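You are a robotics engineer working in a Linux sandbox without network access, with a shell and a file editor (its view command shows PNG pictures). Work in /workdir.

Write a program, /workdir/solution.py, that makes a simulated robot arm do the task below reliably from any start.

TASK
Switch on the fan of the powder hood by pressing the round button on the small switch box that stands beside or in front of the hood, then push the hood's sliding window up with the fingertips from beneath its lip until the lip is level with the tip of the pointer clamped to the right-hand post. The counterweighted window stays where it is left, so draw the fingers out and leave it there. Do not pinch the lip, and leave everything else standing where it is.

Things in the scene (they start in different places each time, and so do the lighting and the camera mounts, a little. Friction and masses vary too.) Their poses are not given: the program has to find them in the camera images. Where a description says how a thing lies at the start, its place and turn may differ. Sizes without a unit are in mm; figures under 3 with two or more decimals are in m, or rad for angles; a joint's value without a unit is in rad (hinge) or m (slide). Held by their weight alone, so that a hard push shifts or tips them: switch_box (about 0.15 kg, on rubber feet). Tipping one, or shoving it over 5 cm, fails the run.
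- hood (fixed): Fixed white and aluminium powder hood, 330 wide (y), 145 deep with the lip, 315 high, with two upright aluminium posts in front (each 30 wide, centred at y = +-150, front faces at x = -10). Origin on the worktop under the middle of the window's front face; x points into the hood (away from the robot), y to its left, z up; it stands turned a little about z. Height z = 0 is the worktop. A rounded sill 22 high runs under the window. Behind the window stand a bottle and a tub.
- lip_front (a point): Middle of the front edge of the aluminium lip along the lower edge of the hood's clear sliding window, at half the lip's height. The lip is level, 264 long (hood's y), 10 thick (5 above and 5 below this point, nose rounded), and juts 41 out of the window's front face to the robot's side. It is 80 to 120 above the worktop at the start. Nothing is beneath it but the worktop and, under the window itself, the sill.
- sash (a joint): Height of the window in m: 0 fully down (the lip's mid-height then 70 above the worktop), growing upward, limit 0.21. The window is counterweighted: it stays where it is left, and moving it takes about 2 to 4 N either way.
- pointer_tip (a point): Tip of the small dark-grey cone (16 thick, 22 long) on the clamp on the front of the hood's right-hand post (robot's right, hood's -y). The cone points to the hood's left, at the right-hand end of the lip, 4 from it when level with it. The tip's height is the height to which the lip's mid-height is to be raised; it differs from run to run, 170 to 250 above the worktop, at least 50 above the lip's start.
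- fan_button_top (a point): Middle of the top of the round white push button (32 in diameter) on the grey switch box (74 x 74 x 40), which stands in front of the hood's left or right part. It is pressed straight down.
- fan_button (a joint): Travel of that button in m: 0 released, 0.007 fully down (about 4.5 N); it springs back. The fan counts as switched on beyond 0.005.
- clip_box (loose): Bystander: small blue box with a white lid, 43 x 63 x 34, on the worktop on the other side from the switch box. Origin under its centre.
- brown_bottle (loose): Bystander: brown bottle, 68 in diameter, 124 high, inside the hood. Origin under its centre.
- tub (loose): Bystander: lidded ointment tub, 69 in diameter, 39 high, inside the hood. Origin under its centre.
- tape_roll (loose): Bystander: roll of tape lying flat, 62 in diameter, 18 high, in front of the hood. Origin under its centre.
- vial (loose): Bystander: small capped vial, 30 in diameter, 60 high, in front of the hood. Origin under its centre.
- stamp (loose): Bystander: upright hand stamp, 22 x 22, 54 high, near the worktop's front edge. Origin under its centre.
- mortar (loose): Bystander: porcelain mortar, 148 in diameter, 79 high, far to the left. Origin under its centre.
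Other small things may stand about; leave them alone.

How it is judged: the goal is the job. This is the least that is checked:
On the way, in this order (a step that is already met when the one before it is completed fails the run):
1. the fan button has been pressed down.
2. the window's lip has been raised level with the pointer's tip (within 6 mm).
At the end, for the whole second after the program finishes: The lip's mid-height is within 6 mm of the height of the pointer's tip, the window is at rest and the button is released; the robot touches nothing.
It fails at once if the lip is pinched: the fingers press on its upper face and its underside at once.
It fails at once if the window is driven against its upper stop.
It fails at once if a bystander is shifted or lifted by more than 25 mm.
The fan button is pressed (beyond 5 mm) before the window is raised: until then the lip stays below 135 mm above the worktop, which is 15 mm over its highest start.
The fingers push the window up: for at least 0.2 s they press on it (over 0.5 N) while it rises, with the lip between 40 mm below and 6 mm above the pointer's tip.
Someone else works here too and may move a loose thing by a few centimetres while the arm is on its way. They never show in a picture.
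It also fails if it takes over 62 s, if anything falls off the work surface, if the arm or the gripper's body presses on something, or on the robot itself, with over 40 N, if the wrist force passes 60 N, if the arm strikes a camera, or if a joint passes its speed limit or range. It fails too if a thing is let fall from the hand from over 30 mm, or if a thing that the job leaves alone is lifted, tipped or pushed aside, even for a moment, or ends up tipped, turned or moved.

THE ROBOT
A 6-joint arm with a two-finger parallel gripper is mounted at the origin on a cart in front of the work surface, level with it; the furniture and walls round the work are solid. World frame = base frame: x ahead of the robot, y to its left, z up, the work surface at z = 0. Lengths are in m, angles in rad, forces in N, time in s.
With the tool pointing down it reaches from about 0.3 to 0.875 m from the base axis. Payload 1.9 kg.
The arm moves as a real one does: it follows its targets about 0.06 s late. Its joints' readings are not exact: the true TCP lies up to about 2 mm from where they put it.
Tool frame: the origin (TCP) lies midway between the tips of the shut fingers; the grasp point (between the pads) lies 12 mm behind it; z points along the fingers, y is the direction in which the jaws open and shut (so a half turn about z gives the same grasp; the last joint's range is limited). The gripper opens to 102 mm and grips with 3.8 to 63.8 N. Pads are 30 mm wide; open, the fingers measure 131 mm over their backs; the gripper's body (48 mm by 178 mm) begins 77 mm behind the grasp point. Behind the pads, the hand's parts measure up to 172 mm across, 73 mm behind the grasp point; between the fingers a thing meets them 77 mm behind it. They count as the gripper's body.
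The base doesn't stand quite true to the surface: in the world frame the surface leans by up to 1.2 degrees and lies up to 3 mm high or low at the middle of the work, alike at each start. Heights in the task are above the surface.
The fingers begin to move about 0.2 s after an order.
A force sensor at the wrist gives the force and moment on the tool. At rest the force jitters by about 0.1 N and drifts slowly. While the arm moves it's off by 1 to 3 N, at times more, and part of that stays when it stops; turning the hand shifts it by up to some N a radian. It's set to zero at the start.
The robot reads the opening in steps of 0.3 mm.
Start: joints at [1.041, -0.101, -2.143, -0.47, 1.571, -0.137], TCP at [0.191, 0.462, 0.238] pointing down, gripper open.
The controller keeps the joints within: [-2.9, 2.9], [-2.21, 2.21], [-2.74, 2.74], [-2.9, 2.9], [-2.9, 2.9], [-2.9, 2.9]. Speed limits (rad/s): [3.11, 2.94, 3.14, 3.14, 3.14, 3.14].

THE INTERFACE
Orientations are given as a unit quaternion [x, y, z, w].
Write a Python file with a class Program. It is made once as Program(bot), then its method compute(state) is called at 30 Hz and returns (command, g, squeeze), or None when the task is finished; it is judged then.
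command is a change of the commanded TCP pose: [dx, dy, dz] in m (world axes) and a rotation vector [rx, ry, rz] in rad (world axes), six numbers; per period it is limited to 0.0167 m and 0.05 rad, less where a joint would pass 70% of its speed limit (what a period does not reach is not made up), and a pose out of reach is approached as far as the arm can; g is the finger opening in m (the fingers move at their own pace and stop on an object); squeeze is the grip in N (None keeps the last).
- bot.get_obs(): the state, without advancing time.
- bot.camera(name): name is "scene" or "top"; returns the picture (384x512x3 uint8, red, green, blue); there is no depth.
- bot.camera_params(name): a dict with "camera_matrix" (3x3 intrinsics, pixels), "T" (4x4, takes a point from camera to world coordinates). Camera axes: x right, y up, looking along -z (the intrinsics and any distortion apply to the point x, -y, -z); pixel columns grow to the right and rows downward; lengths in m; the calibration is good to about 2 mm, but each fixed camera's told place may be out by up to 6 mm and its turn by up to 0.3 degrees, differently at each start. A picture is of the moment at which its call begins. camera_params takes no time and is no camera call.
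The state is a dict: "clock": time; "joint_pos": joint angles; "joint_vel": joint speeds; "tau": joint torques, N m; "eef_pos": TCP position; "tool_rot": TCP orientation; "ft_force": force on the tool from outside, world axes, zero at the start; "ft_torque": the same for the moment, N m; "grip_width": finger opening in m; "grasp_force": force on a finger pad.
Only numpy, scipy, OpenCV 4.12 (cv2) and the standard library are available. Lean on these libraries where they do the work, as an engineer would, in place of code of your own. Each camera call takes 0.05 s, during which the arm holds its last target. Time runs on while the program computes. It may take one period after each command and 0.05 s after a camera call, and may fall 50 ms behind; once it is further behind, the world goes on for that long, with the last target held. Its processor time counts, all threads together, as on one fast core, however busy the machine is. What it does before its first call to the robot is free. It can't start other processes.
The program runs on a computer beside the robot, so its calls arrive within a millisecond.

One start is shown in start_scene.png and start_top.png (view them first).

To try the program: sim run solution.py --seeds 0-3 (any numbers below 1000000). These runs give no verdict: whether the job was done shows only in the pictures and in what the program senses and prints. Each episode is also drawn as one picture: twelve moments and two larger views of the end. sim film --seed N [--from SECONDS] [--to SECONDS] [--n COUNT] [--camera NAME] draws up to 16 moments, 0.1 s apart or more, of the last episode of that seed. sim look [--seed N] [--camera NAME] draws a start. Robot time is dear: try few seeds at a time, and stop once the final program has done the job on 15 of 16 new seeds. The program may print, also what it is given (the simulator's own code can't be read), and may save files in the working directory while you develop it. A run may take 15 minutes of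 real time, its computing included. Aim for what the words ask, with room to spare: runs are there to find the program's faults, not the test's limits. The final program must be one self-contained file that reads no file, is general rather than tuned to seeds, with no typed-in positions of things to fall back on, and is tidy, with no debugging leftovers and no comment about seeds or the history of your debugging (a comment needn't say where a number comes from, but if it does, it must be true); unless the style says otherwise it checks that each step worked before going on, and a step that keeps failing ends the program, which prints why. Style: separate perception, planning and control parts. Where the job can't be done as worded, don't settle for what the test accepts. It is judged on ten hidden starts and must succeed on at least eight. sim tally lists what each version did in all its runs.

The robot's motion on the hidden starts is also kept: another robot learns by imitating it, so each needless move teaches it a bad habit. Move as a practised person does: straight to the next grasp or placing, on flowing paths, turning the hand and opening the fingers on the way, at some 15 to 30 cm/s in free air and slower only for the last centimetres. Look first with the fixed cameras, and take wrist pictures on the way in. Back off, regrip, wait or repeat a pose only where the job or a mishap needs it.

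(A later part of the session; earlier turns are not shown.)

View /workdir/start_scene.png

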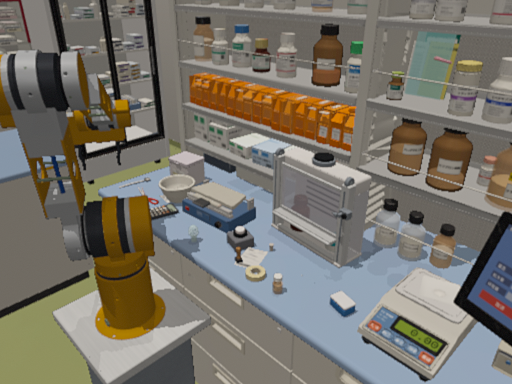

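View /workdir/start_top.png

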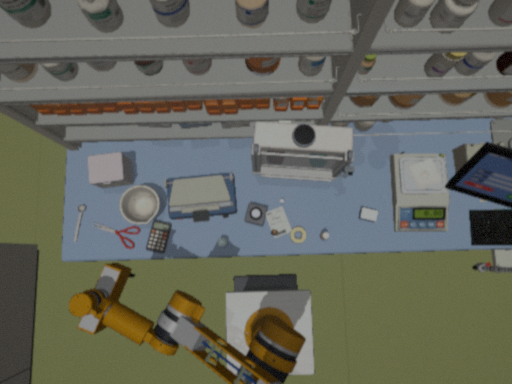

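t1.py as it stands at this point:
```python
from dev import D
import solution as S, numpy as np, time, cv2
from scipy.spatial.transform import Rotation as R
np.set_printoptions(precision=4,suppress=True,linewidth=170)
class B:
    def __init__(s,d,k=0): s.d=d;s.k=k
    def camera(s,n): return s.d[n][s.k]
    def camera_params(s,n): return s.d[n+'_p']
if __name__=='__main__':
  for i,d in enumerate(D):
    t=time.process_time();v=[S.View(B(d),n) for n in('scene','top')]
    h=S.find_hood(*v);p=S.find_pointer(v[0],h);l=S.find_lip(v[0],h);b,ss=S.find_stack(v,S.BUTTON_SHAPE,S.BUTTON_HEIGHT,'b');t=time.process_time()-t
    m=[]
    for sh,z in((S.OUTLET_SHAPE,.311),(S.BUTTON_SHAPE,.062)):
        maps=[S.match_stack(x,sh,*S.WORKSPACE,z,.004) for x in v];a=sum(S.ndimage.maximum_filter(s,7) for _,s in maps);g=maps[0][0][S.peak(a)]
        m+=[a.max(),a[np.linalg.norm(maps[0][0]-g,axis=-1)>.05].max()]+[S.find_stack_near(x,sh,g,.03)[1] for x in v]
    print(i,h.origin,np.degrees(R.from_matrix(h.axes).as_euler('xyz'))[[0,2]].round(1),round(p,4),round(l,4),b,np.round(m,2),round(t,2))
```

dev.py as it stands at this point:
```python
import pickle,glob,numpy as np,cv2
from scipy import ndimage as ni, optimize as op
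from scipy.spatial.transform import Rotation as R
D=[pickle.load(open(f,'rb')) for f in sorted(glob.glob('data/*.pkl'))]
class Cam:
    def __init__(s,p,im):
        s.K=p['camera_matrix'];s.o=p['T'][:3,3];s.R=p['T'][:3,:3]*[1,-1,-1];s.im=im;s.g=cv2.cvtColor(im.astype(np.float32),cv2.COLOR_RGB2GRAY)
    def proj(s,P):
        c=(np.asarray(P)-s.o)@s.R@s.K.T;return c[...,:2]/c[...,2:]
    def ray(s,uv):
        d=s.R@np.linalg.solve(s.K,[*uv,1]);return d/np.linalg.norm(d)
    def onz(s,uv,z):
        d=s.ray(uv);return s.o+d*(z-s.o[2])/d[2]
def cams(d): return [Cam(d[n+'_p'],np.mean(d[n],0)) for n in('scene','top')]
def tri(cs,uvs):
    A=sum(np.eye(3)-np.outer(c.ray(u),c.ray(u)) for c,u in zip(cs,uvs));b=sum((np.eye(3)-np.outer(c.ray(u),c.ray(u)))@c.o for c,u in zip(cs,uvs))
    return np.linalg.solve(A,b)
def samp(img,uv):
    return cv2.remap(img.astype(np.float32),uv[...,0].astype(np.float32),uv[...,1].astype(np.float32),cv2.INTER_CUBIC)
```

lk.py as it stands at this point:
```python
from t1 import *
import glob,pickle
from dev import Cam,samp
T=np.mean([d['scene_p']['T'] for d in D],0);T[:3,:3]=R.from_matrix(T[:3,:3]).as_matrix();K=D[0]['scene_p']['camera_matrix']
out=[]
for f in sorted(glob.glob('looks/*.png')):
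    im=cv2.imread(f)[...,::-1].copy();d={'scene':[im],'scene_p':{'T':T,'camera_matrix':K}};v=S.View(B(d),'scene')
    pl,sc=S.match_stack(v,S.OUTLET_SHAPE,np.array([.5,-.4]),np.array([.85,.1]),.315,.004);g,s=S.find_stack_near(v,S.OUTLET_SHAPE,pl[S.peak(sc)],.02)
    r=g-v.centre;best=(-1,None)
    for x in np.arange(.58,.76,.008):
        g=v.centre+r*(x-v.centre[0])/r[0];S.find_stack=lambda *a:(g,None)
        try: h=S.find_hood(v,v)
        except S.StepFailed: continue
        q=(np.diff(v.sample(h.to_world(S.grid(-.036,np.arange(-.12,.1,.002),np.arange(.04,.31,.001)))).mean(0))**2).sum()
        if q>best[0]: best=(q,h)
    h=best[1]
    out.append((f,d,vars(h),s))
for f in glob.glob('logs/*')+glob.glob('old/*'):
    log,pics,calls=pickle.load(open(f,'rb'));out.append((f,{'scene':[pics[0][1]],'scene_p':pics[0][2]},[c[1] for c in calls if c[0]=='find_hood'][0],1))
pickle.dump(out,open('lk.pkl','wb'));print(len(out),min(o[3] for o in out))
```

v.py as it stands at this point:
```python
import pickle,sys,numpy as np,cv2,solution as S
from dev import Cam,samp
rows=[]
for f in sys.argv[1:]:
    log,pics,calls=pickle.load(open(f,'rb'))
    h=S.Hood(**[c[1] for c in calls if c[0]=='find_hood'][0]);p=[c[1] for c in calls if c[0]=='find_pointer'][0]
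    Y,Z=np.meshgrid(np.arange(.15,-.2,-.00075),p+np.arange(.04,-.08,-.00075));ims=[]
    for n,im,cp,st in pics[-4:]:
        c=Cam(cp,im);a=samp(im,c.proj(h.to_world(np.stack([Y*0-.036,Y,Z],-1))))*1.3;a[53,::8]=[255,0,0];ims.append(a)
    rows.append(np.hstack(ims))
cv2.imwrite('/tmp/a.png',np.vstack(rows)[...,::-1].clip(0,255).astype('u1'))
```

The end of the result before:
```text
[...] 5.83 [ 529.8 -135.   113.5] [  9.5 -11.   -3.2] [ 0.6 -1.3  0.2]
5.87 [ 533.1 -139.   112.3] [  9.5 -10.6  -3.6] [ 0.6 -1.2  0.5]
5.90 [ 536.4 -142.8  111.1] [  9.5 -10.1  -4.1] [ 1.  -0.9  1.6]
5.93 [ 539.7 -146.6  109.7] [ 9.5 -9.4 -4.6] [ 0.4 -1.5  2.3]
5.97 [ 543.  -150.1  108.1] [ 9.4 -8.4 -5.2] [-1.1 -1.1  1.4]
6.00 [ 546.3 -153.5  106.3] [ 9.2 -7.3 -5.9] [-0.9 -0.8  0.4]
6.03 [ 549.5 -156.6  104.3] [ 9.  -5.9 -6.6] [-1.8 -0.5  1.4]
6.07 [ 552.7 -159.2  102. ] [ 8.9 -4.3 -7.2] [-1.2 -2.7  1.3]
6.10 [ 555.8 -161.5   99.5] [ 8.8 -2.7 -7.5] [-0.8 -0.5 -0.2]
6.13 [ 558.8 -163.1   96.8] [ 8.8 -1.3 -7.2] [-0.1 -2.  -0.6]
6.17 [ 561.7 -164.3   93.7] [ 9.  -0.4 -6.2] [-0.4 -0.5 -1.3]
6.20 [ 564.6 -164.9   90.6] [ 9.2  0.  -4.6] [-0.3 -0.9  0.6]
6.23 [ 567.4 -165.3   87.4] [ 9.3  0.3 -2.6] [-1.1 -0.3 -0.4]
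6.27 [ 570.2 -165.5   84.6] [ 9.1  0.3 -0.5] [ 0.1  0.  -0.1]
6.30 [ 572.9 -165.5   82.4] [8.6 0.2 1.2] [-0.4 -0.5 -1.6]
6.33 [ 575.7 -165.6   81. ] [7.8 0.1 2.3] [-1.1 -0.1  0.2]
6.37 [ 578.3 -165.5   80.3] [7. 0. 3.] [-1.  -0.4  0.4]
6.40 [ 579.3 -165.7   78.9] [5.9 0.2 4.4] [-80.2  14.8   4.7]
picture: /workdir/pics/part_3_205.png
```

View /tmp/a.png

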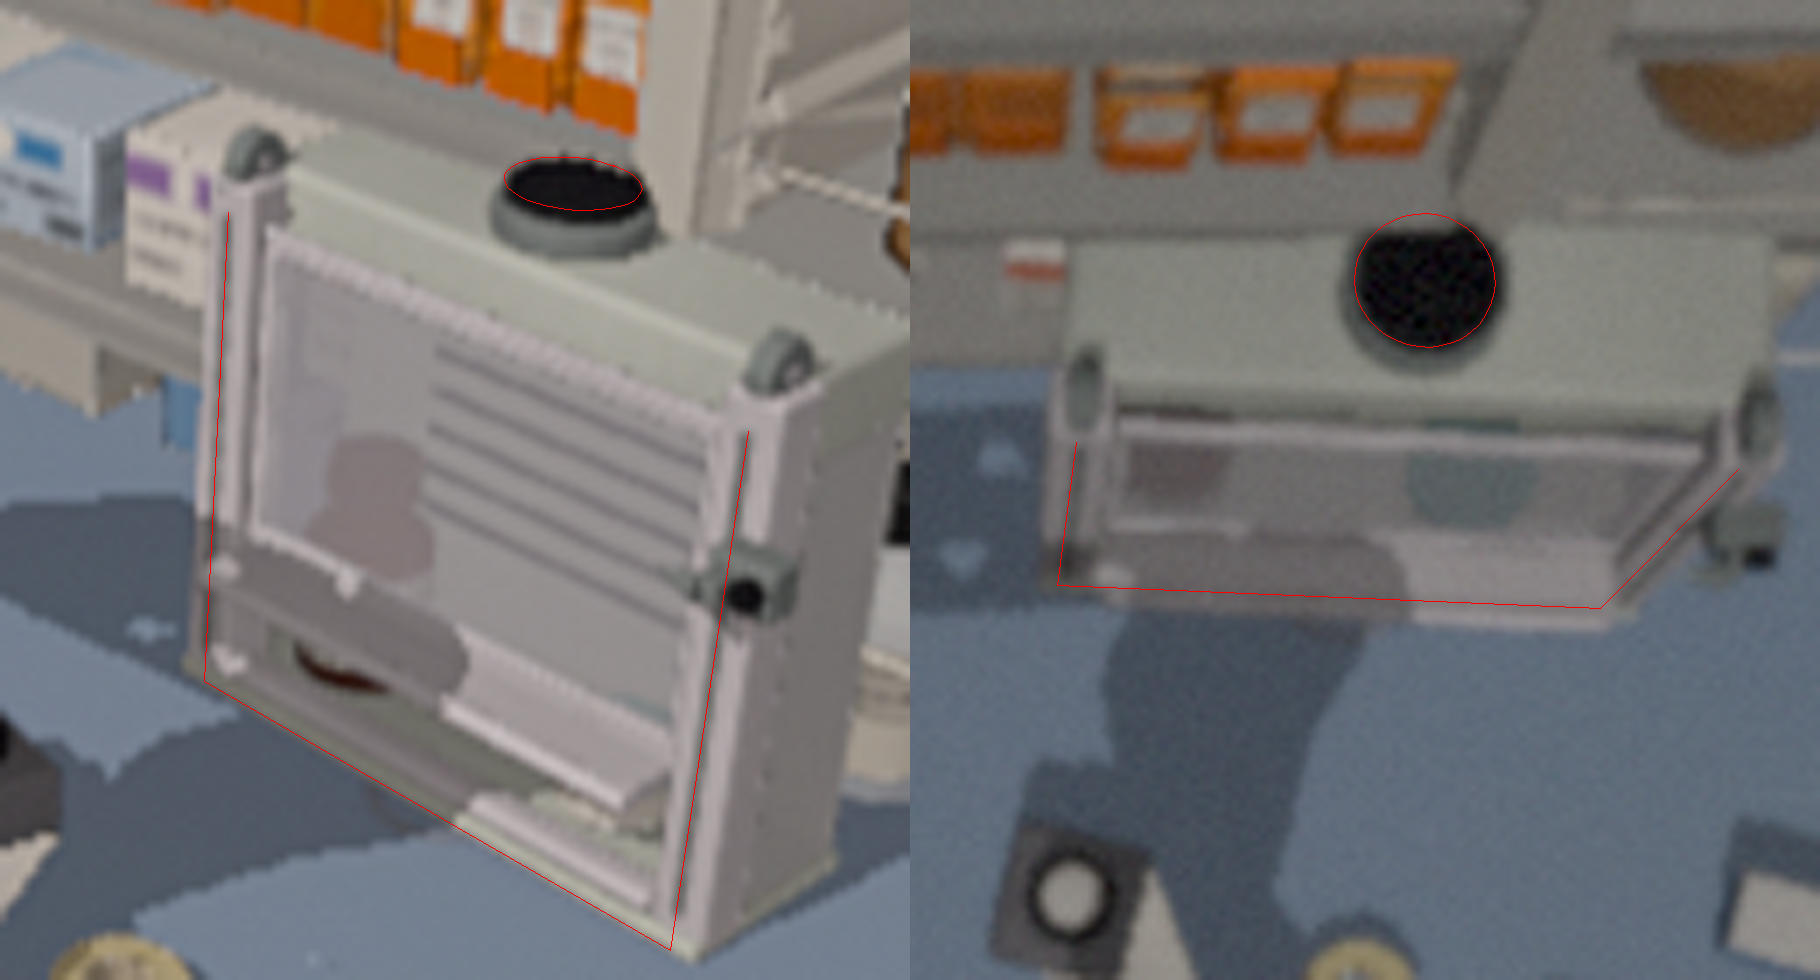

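```bash
cd /workdir; for k in 0 1 2; do (for s in $(seq $((1120+k*60)) $((1179+k*60))); do f=$(sim look --seed $s --camera scene | sed 's/picture: //'); mv $f looks/$s.png; done) & done; wait; ls looks | wc -l
python3 - <<'E'
s=open('lk.py').read()
a=s.index("    r=g-v.centre");b=s.index("    out.append((f,d,vars")
s=s[:a]+'''    r=g-v.centre;best=(9,None);ys=np.arange(-.12,.1,.002)
    for x in np.arange(.60,.73,.01):
        g=v.centre+r*(x-v.centre[0])/r[0];S.find_stack=lambda *a:(g,None)
        try: h=S.find_hood(v,v)
        except S.StepFailed: continue
        G=S.grid(-.036,ys,np.arange(.04,.31,.001));sh=np.arange(-.05,.051,.005)
        q=[(np.diff(v.sample(h.to_world(G+k*G[...,1:2]*[0,0,1])).mean(0))**2).sum() for k in sh];q=abs(sh[np.argmax(q)])+abs(x-.66)*.1
        if q<best[0]: best=(q,h)
    h=best[1]
    if h is None: print('no hood',f);continue
'''+s[b:]
s=s.replace("pickle.dump(out","for i,d in enumerate(D): out.append((f'D{i}',d,vars(FH(*[S.View(B(d),n) for n in('scene','top')])),1))\npickle.dump(out").replace("out=[]","out=[];FS=S.find_stack\ndef FH(*v):\n    S.find_stack=FS;return S.find_hood(*v)")
open('lk.py','w').write(s)
E
python3 lk.py
cat > lk5.py <<'E'
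from t1 import *
import pickle
rows=[];rows0=[];L=[]
for f,d,h,s in pickle.load(open('lk.pkl','rb')):
    h=S.Hood(**h);v=S.View(B(d),'scene');l=S.find_lip(v,h);L.append((round(l*1000),f))
    r=[]
    for x,zs,ys in((-.036,np.arange(-.03,.03,.0005),(-.12,.1)),(0,np.arange(-.01,.05,.0005),(-.12,.11)),(0,np.arange(.15,.24,.0005),(-.12,.11))):
        p=v.sample(h.to_world(S.grid(x,np.arange(*ys,.002),l+zs)),True);g=np.linalg.norm(S.ndimage.gaussian_filter1d(p,3,axis=1,order=1),axis=-1)*2
        r+=[np.log(np.median(g,0)+.2),np.zeros(4)+5]
    rows.append(np.concatenate(r))
A=np.array(rows);A=A[np.argsort(A[:,:120].max(1))];np.save('A.npy',A)
cv2.imwrite('/tmp/a.png',cv2.resize(((A+1.2)*60).clip(0,255).astype('u1'),None,fx=4,fy=4,interpolation=cv2.INTER_NEAREST))
print(sorted(L)[:12],sorted(L)[-12:])
for o,n,z0 in((0,120,-30),(124,120,-10),(248,180,150)): print([(z0+i//2,round(float(np.exp(np.percentile(A[:,o+i],5))),1),round(float(np.exp(np.median(A[:,o+i]))),1)) for i in range(0,n,4)])
E
python3 lk5.py
```

View /tmp/a.png

```text
300
333 0.80892557
[(68, 'looks/1003.png'), (69, 'looks/1009.png'), (70, 'looks/1046.png'), (72, 'looks/1000.png'), (73, 'looks/1068.png'), (73, 'looks/1121.png'), (74, 'looks/1081.png'), (74, 'looks/1291.png'), (75, 'looks/1037.png'), (75, 'looks/1169.png'), (75, 'old/1799215867829.pkl'), (76, 'looks/1164.png')] [(119, 'looks/1210.png'), (120, 'looks/1133.png'), (120, 'looks/1186.png'), (122, 'looks/1027.png'), (122, 'looks/1116.png'), (122, 'looks/1117.png'), (122, 'looks/1259.png'), (122, 'looks/1285.png'), (123, 'logs/1799217026576.pkl'), (124, 'looks/1082.png'), (124, 'looks/1219.png'), (125, 'looks/1138.png')]
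[(-30, 0.3, 0.3), (-28, 0.6, 1.0), (-26, 0.6, 1.0), (-24, 0.6, 1.0), (-22, 0.6, 0.9), (-20, 0.6, 0.8), (-18, 0.6, 0.8), (-16, 0.6, 0.8), (-14, 0.6, 0.9), (-12, 0.7, 1.1), (-10, 1.0, 1.7), (-8, 1.4, 3.1), (-6, 1.5, 3.6), (-4, 2.0, 5.6), (-2, 2.9, 12.5), (0, 2.6, 18.1), (2, 2.8, 16.6), (4, 1.5, 8.3), (6, 1.0, 2.1), (8, 2.0, 6.0), (10, 1.2, 4.1), (12, 0.8, 2.8), (14, 0.8, 5.8), (16, 0.7, 5.3), (18, 0.6, 2.3), (20, 0.5, 0.8), (22, 0.4, 0.6), (24, 0.4, 0.7), (26, 0.5, 0.9), (28, 0.4, 1.0)]
[(-10, 0.2, 0.3), (-8, 0.5, 0.9), (-6, 0.4, 0.6), (-4, 0.4, 0.6), (-2, 0.5, 0.8), (0, 0.5, 0.8), (2, 0.5, 2.7), (4, 0.6, 6.0), (6, 0.8, 8.0), (8, 0.8, 7.9), (10, 0.6, 5.7), (12, 0.6, 1.8), (14, 0.6, 4.7), (16, 0.8, 7.4), (18, 0.9, 5.4), (20, 0.9, 2.3), (22, 1.2, 4.6), (24, 1.3, 6.2), (26, 1.0, 4.5), (28, 0.7, 1.9), (30, 0.5, 0.9), (32, 0.5, 0.8), (34, 0.5, 0.6), (36, 0.4, 0.5), (38, 0.4, 0.5), (40, 0.4, 0.5), (42, 0.4, 0.5), (44, 0.4, 0.5), (46, 0.4, 0.5), (48, 0.4, 0.5)]
[(150, 0.2, 0.3), (152, 0.4, 0.7), (154, 0.4, 0.8), (156, 0.4, 0.8), (158, 0.4, 0.7), (160, 0.4, 0.7), (162, 0.5, 1.0), (164, 0.5, 1.3), (166, 0.5, 2.0), (168, 0.7, 2.4), (170, 1.0, 2.7), (172, 1.0, 3.4), (174, 1.0, 4.5), (176, 1.2, 8.7), (178, 1.3, 10.0), (180, 1.7, 11.4), (182, 1.6, 9.7), (184, 1.2, 6.5), (186, 1.0, 4.7), (188, 0.7, 4.6), (190, 0.7, 3.5), (192, 0.6, 2.8), (194, 0.5, 1.8), (196, 0.5, 1.5), (198, 0.5, 1.4), (200, 0.5, 1.2), (202, 0.5, 1.3), (204, 0.6, 1.2), (206, 0.6, 1.2), (208, 0.6, 1.2), (210, 0.6, 1.2), (212, 0.6, 1.2), (214, 0.6, 1.3), (216, 0.6, 1.2), (218, 0.6, 1.3), (220, 0.6, 1.3), (222, 0.6, 1.5), (224, 0.6, 1.6), (226, 0.6, 1.6), (228, 0.6, 1.8), (230, 0.6, 2.1), (232, 0.7, 2.0), (234, 0.7, 1.9), (236, 0.7, 2.1), (238, 0.6, 1.8)]
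```

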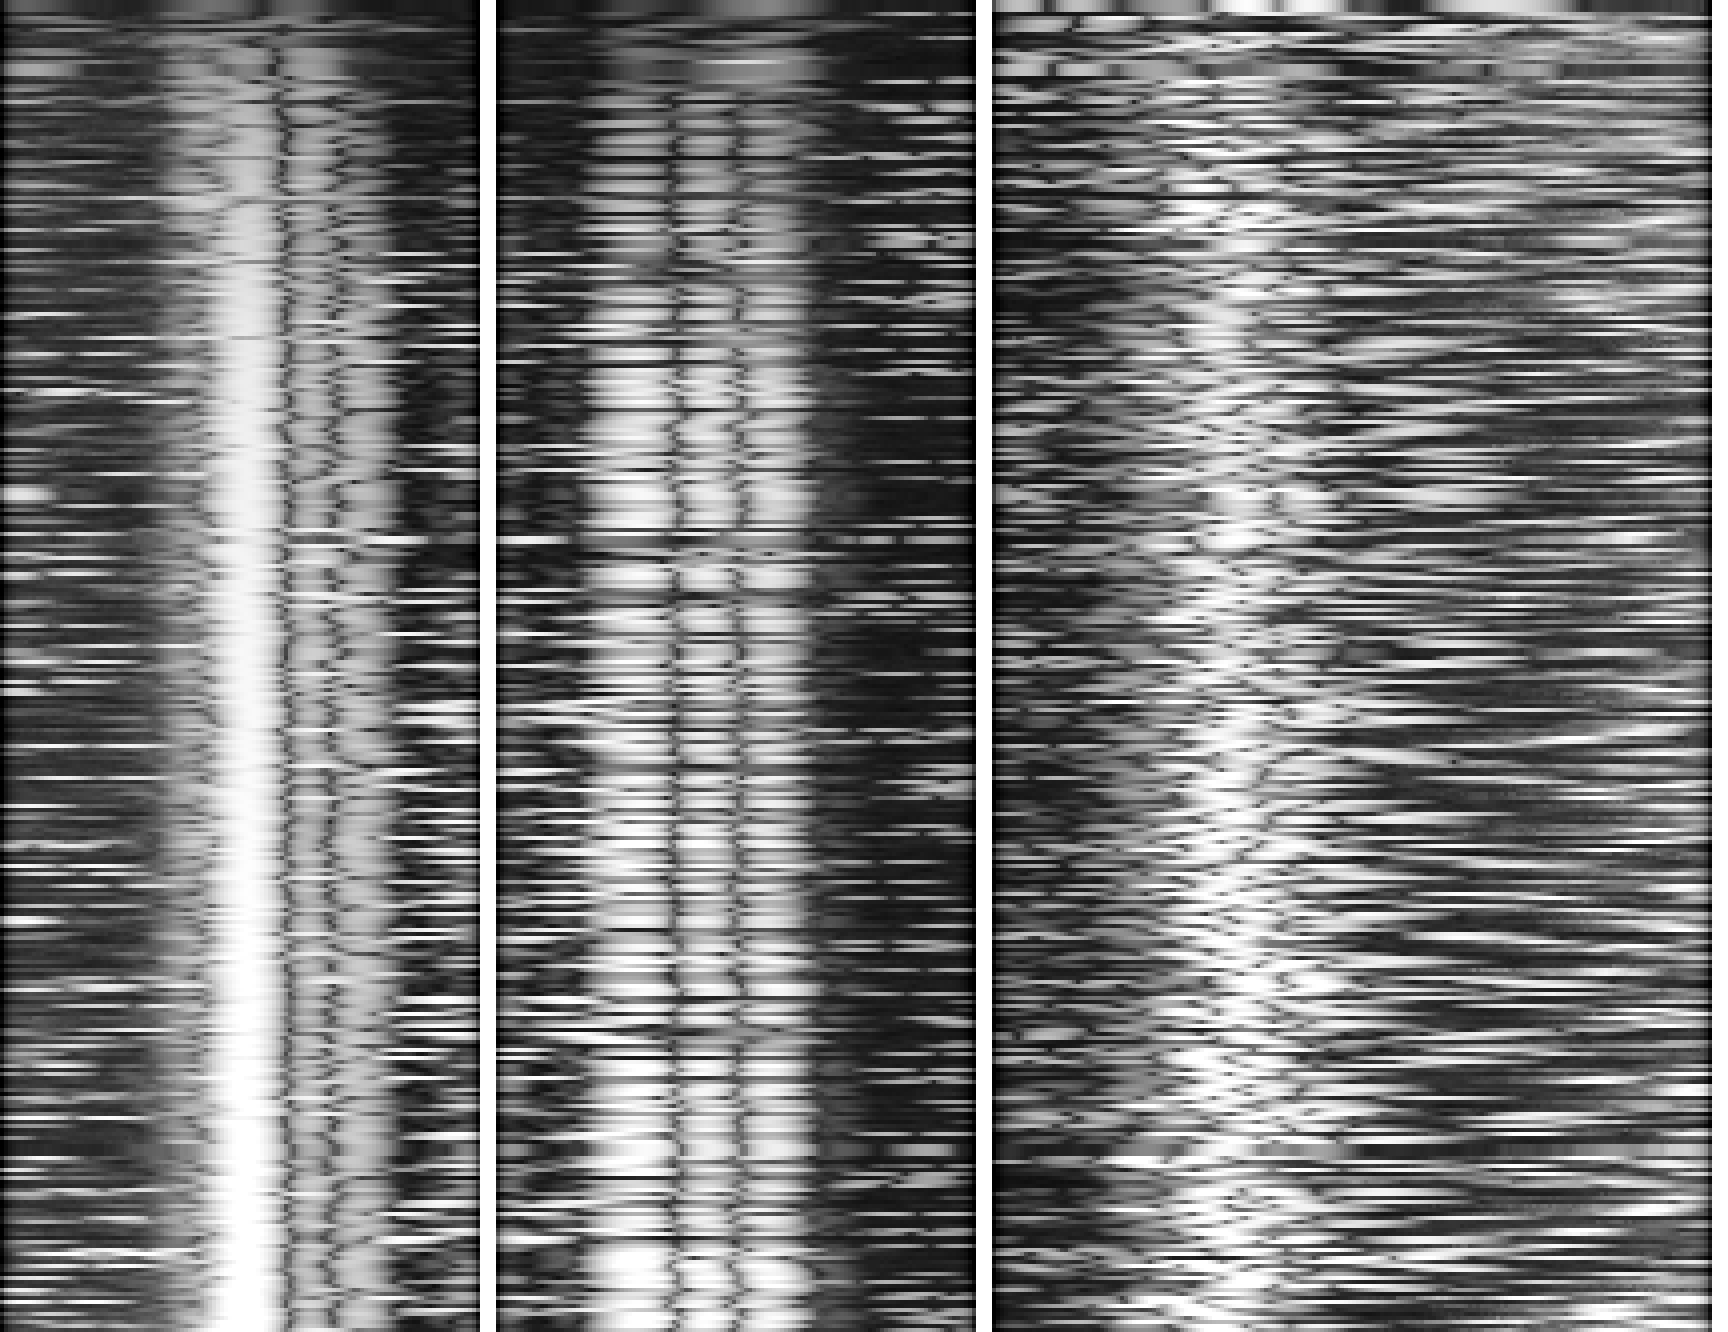

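```bash
cd /workdir; cat > lk6.py <<'E'
from t1 import *
import pickle
from dev import Cam,samp
nd=S.ndimage;st=S.FINE_STEP
def edges(v,h,x,H,span=(-.12,.1),med=True):
    p=v.sample(h.to_world(S.grid(x,np.arange(*span,.002),H)),True);g=np.linalg.norm(nd.gaussian_filter1d(p,.0015/st,axis=1,order=1),axis=-1)*.001/st
    return np.median(g,0) if med else g.mean(0)
res=[]
for f,d,h,s in pickle.load(open('lk.pkl','rb')):
    h=S.Hood(**h);v=S.View(B(d),'scene');old=S.find_lip(v,h);H=np.arange(.06,.135,.0005)
    def band(x,lo,hi):
        e=np.log(edges(v,h,x,np.arange(H[0]+lo,H[-1]+hi+.001,st))+.5);n=round((hi-lo)/st);return np.convolve(e,np.ones(n)/n,'valid')[::2][:len(H)]
    c=[band(-.036,-.007,.003),band(0,.014,.026),band(0,.173,.185),-band(-.036,-.022,-.012),-band(0,.030,.040)]
    sc=c[0]+c[1]+.5*c[2]+.5*c[3]+.5*c[4];k=sc.argmax();z=H[k];mg=sc[k]-sc[abs(H-z)>.012].max()
    Hf=z+np.arange(-.008,.008,st);L,_=S.nose_glint(v,h,(-.12,.1),Hf);g=max(L,key=L.get) if L else 0
    o=S.lip_outline(v,h,Hf);e=edges(v,h,0,Hf+.024);pk=[i for i in S.signal.find_peaks(e)[0] if e[i]>max(1,.3*e.max())];r=Hf[pk[-1]] if pk else 0
    res.append(dict(f=f,z=z,old=old,mg=mg,gl=Hf[g],gs=L.get(g,0),out=Hf[o.argmax()],rail=r,rs=e[pk[-1]] if pk else 0,v=v,h=h,d=d))
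def p(r): print(r['f'],'z %.1f old %+.1f margin %.2f | glint %+.1f (%.0f) outline %+.1f rail %+.1f (%.1f)'%(r['z']*1e3,(r['old']-r['z'])*1e3,r['mg'],(r['gl']-r['z'])*1e3,r['gs'],(r['out']-r['z'])*1e3,(r['rail']-r['z'])*1e3,r['rs']))
print('margin');[p(r) for r in sorted(res,key=lambda r:r['mg'])[:6]]
print('old');[p(r) for r in res if abs(r['old']-r['z'])>.004]
print('weak');[p(r) for r in res if r['gs']<10]
dd=np.array([r['rail']-r['gl'] for r in res if r['gs']>=10])*1e3;print(np.percentile(dd,[1,5,25,50,75,95,99]))
print('coarse-glint',np.percentile([(r['z']-r['gl'])*1e3 for r in res if r['gs']>=10],[0,1,5,25,50,75,95,99,100]))
bad=[r for r in res if r['gs']>=10 and abs((r['rail']-r['gl'])*1e3-np.median(dd))>2.2];print('disagree');[p(r) for r in bad]
ims=[]
for r in (bad[:14]+[r for r in res if r['gs']<10 or abs(r['old']-r['z'])>.004]+res)[:32]:
    c=Cam(r['d']['scene_p'],r['d']['scene'][0]);Y,Z=np.meshgrid(np.arange(.14,-.14,-.00125/2*1),r['z']+np.arange(.07,-.03,-.0005));im=samp(c.im,c.proj(r['h'].to_world(np.stack([Y*0-.036,Y,Z],-1))))*1.2;im[140,::8]=[255,0,0];cv2.putText(im,r['f'][-10:-4],(0,12),0,.45,(0,0,255));ims.append(im)
cv2.imwrite('/tmp/a.png',np.vstack([np.hstack(ims[i*4:i*4+4]) for i in range(8)])[...,::-1].clip(0,255).astype('u1'))
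E
python3 lk6.py
```

View /tmp/a.png

```text
margin
looks/1218.png z 106.5 old -29.3 margin 0.03 | glint -3.8 (-1) outline -2.3 rail -1.8 (1.1)
looks/1197.png z 106.5 old -6.0 margin 0.03 | glint -5.0 (17) outline -0.8 rail -2.8 (2.1)
looks/1024.png z 105.0 old -1.3 margin 0.10 | glint -1.3 (14) outline +3.0 rail +2.5 (1.9)
looks/1165.png z 103.5 old -1.3 margin 0.14 | glint -1.3 (13) outline +4.0 rail -3.0 (1.7)
looks/1015.png z 94.5 old -1.8 margin 0.15 | glint -2.5 (33) outline +3.5 rail +1.0 (1.1)
looks/1037.png z 68.0 old +7.3 margin 0.18 | glint -8.0 (0) outline -1.3 rail -68.0 (0.0)
old
looks/1009.png z 114.5 old -45.3 margin 1.02 | glint +1.8 (2) outline +2.0 rail +5.0 (5.1)
looks/1037.png z 68.0 old +7.3 margin 0.18 | glint -8.0 (0) outline -1.3 rail -68.0 (0.0)
looks/1044.png z 126.0 old -7.0 margin 0.73 | glint -6.8 (49) outline -1.8 rail +6.0 (4.3)
looks/1050.png z 94.0 old -5.5 margin 1.60 | glint -5.5 (17) outline -1.0 rail +0.3 (1.3)
looks/1073.png z 65.0 old +49.0 margin 0.35 | glint -1.0 (6) outline +4.8 rail +3.3 (1.9)
looks/1121.png z 79.0 old -6.3 margin 0.77 | glint -6.5 (29) outline -1.8 rail -1.5 (4.9)
looks/1169.png z 82.0 old -7.0 margin 0.28 | glint -1.5 (5) outline -5.3 rail -2.0 (1.0)
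looks/1181.png z 98.0 old -5.0 margin 0.87 | glint -3.8 (17) outline +0.3 rail -3.5 (2.9)
looks/1197.png z 106.5 old -6.0 margin 0.03 | glint -5.0 (17) outline -0.8 rail -2.8 (2.1)
looks/1203.png z 88.0 old -4.0 margin 1.83 | glint -3.3 (32) outline +3.3 rail -2.0 (1.8)
looks/1218.png z 106.5 old -29.3 margin 0.03 | glint -3.8 (-1) outline -2.3 rail -1.8 (1.1)
looks/1230.png z 87.5 old +4.3 margin 2.80 | glint -1.3 (29) outline +4.0 rail +1.3 (5.9)
looks/1262.png z 95.5 old -4.5 margin 1.56 | glint -4.5 (8) outline -1.0 rail -4.0 (2.7)
looks/1291.png z 97.0 old -23.0 margin 1.01 | glint +1.8 (1) outline +1.8 rail +2.5 (2.6)
logs/1799217026576.pkl z 81.0 old +42.0 margin 2.31 | glint -2.8 (15) outline +3.0 rail -1.3 (7.8)
old/1799216857692.pkl z 86.5 old -4.5 margin 1.67 | glint -6.5 (3) outline -4.3 rail -0.5 (1.6)
old/1799216914702.pkl z 86.5 old -4.5 margin 1.67 | glint -6.5 (3) outline -4.3 rail -0.5 (1.6)
old/1799216107473.pkl z 86.5 old -4.5 margin 1.67 | glint -6.5 (3) outline -4.3 rail -0.5 (1.6)
old/1799215739847.pkl z 91.0 old -5.3 margin 1.12 | glint -5.3 (8) outline -5.3 rail -4.8 (2.6)
old/1799215390430.pkl z 91.0 old -5.3 margin 1.12 | glint -5.3 (8) outline -5.3 rail -4.8 (2.6)
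D11 z 91.0 old -5.3 margin 1.12 | glint -5.3 (8) outline -5.3 rail -4.8 (2.6)
weak
looks/1009.png z 114.5 old -45.3 margin 1.02 | glint +1.8 (2) outline +2.0 rail +5.0 (5.1)
looks/1037.png z 68.0 old +7.3 margin 0.18 | glint -8.0 (0) outline -1.3 rail -68.0 (0.0)
looks/1048.png z 90.5 old +0.3 margin 1.91 | glint +0.3 (4) outline +0.3 rail +4.5 (2.0)
looks/1058.png z 116.0 old +2.0 margin 0.93 | glint -0.3 (2) outline +2.0 rail -1.8 (4.3)
looks/1073.png z 65.0 old +49.0 margin 0.35 | glint -1.0 (6) outline +4.8 rail +3.3 (1.9)
looks/1117.png z 118.5 old +3.8 margin 1.46 | glint +4.0 (3) outline +3.8 rail +0.3 (2.8)
looks/1127.png z 90.0 old +2.5 margin 1.11 | glint -0.3 (1) outline +2.5 rail -2.5 (3.2)
looks/1157.png z 105.0 old +0.3 margin 1.25 | glint -1.0 (2) outline +0.3 rail -0.3 (2.4)
looks/1168.png z 97.0 old +3.0 margin 0.56 | glint +1.0 (1) outline +3.0 rail +0.8 (1.1)
looks/1169.png z 82.0 old -7.0 margin 0.28 | glint -1.5 (5) outline -5.3 rail -2.0 (1.0)
looks/1218.png z 106.5 old -29.3 margin 0.03 | glint -3.8 (-1) outline -2.3 rail -1.8 (1.1)
looks/1228.png z 109.5 old -1.5 margin 0.63 | glint +0.3 (10) outline +1.3 rail -2.0 (3.4)
looks/1262.png z 95.5 old -4.5 margin 1.56 | glint -4.5 (8) outline -1.0 rail -4.0 (2.7)
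looks/1281.png z 83.0 old -1.0 margin 1.17 | glint -1.0 (7) outline -0.5 rail -3.0 (15.9)
looks/1286.png z 102.0 old +2.3 margin 1.00 | glint -0.8 (5) outline +2.3 rail -102.0 (0.0)
looks/1291.png z 97.0 old -23.0 margin 1.01 | glint +1.8 (1) outline +1.8 rail +2.5 (2.6)
old/1799216857692.pkl z 86.5 old -4.5 margin 1.67 | glint -6.5 (3) outline -4.3 rail -0.5 (1.6)
old/1799216914702.pkl z 86.5 old -4.5 margin 1.67 | glint -6.5 (3) outline -4.3 rail -0.5 (1.6)
old/1799216107473.pkl z 86.5 old -4.5 margin 1.67 | glint -6.5 (3) outline -4.3 rail -0.5 (1.6)
old/1799215739847.pkl z 91.0 old -5.3 margin 1.12 | glint -5.3 (8) outline -5.3 rail -4.8 (2.6)
old/1799215390430.pkl z 91.0 old -5.3 margin 1.12 | glint -5.3 (8) outline -5.3 rail -4.8 (2.6)
D11 z 91.0 old -5.3 margin 1.12 | glint -5.3 (8) outline -5.3 rail -4.8 (2.6)
[-5.325 -1.5   -0.5    0.     0.5    3.5    5.75 ]
coarse-glint [-1.5   -0.975 -0.25   0.75   1.25   2.     2.75   4.875  6.75 ]
disagree
looks/1001.png z 104.0 old +1.0 margin 1.61 | glint +1.0 (51) outline +5.0 rail -1.5 (4.3)
looks/1002.png z 82.0 old -1.0 margin 1.62 | glint -0.8 (22) outline +4.0 rail +3.8 (1.5)
looks/1003.png z 70.0 old -2.5 margin 1.06 | glint -2.5 (48) outline +3.0 rail +3.3 (3.9)
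looks/1004.png z 113.5 old -0.5 margin 1.91 | glint -1.3 (30) outline +4.0 rail +2.8 (2.1)
looks/1015.png z 94.5 old -1.8 margin 0.15 | glint -2.5 (33) outline +3.5 rail +1.0 (1.1)
looks/1024.png z 105.0 old -1.3 margin 0.10 | glint -1.3 (14) outline +3.0 rail +2.5 (1.9)
looks/1044.png z 126.0 old -7.0 margin 0.73 | glint -6.8 (49) outline -1.8 rail +6.0 (4.3)
looks/1046.png z 72.0 old -2.5 margin 2.17 | glint -2.3 (35) outline +2.3 rail +1.5 (8.0)
looks/1050.png z 94.0 old -5.5 margin 1.60 | glint -5.5 (17) outline -1.0 rail +0.3 (1.3)
looks/1068.png z 75.0 old -2.0 margin 2.46 | glint -1.0 (53) outline +4.3 rail +3.3 (1.4)
looks/1086.png z 87.5 old -2.8 margin 2.48 | glint -2.3 (39) outline +3.3 rail +1.3 (1.8)
looks/1098.png z 80.0 old -3.3 margin 2.38 | glint -2.5 (39) outline +3.8 rail +0.3 (1.8)
looks/1100.png z 86.5 old -2.3 margin 1.81 | glint -2.3 (41) outline +3.5 rail +0.0 (4.1)
looks/1106.png z 96.0 old -3.0 margin 2.57 | glint -3.0 (36) outline +3.0 rail +0.0 (2.1)
looks/1121.png z 79.0 old -6.3 margin 0.77 | glint -6.5 (29) outline -1.8 rail -1.5 (4.9)
looks/1123.png z 87.5 old -3.3 margin 0.50 | glint -3.3 (11) outline +0.3 rail -0.3 (3.1)
looks/1124.png z 111.0 old -1.0 margin 1.20 | glint -1.0 (37) outline +4.5 rail +2.3 (1.9)
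looks/1128.png z 97.0 old -0.5 margin 1.13 | glint -1.3 (47) outline +4.5 rail +2.5 (1.4)
looks/1130.png z 94.0 old +0.3 margin 1.64 | glint +0.0 (25) outline +4.5 rail +4.5 (1.1)
looks/1142.png z 87.5 old +0.5 margin 2.18 | glint -0.3 (16) outline +2.5 rail +3.3 (1.1)
looks/1147.png z 92.0 old -2.0 margin 0.71 | glint -2.0 (35) outline +3.8 rail -92.0 (0.0)
looks/1156.png z 98.5 old +0.3 margin 1.48 | glint +0.3 (24) outline +5.3 rail -5.3 (2.2)
looks/1164.png z 77.0 old -1.5 margin 1.85 | glint -1.5 (37) outline +4.3 rail +2.8 (1.4)
looks/1172.png z 107.0 old -2.8 margin 1.91 | glint -2.3 (46) outline +3.5 rail +0.8 (3.3)
looks/1189.png z 114.5 old -1.0 margin 1.54 | glint -0.8 (39) outline +4.5 rail +6.0 (1.2)
looks/1191.png z 112.5 old +0.3 margin 1.86 | glint +0.3 (46) outline +5.0 rail -2.5 (1.9)
looks/1197.png z 106.5 old -6.0 margin 0.03 | glint -5.0 (17) outline -0.8 rail -2.8 (2.1)
looks/1198.png z 91.5 old -0.3 margin 2.99 | glint -1.0 (34) outline +4.3 rail +2.0 (2.4)
looks/1219.png z 123.5 old +0.8 margin 2.39 | glint +1.3 (22) outline +1.5 rail -4.5 (5.9)
looks/1230.png z 87.5 old +4.3 margin 2.80 | glint -1.3 (29) outline +4.0 rail +1.3 (5.9)
looks/1259.png z 122.0 old +0.3 margin 1.30 | glint -0.3 (28) outline +5.0 rail +2.3 (1.9)
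looks/1260.png z 91.0 old -1.0 margin 1.84 | glint -1.3 (42) outline +3.3 rail -91.0 (0.0)
looks/1261.png z 94.5 old -2.0 margin 1.60 | glint -1.0 (37) outline +3.8 rail -4.8 (3.4)
looks/1269.png z 91.5 old -1.3 margin 1.88 | glint -1.3 (11) outline +3.3 rail -4.5 (11.6)
looks/1272.png z 116.5 old -2.0 margin 1.43 | glint -2.5 (37) outline +3.3 rail +5.5 (3.7)
looks/1279.png z 98.0 old -0.3 margin 1.30 | glint -0.8 (28) outline +4.5 rail +1.8 (2.2)
```

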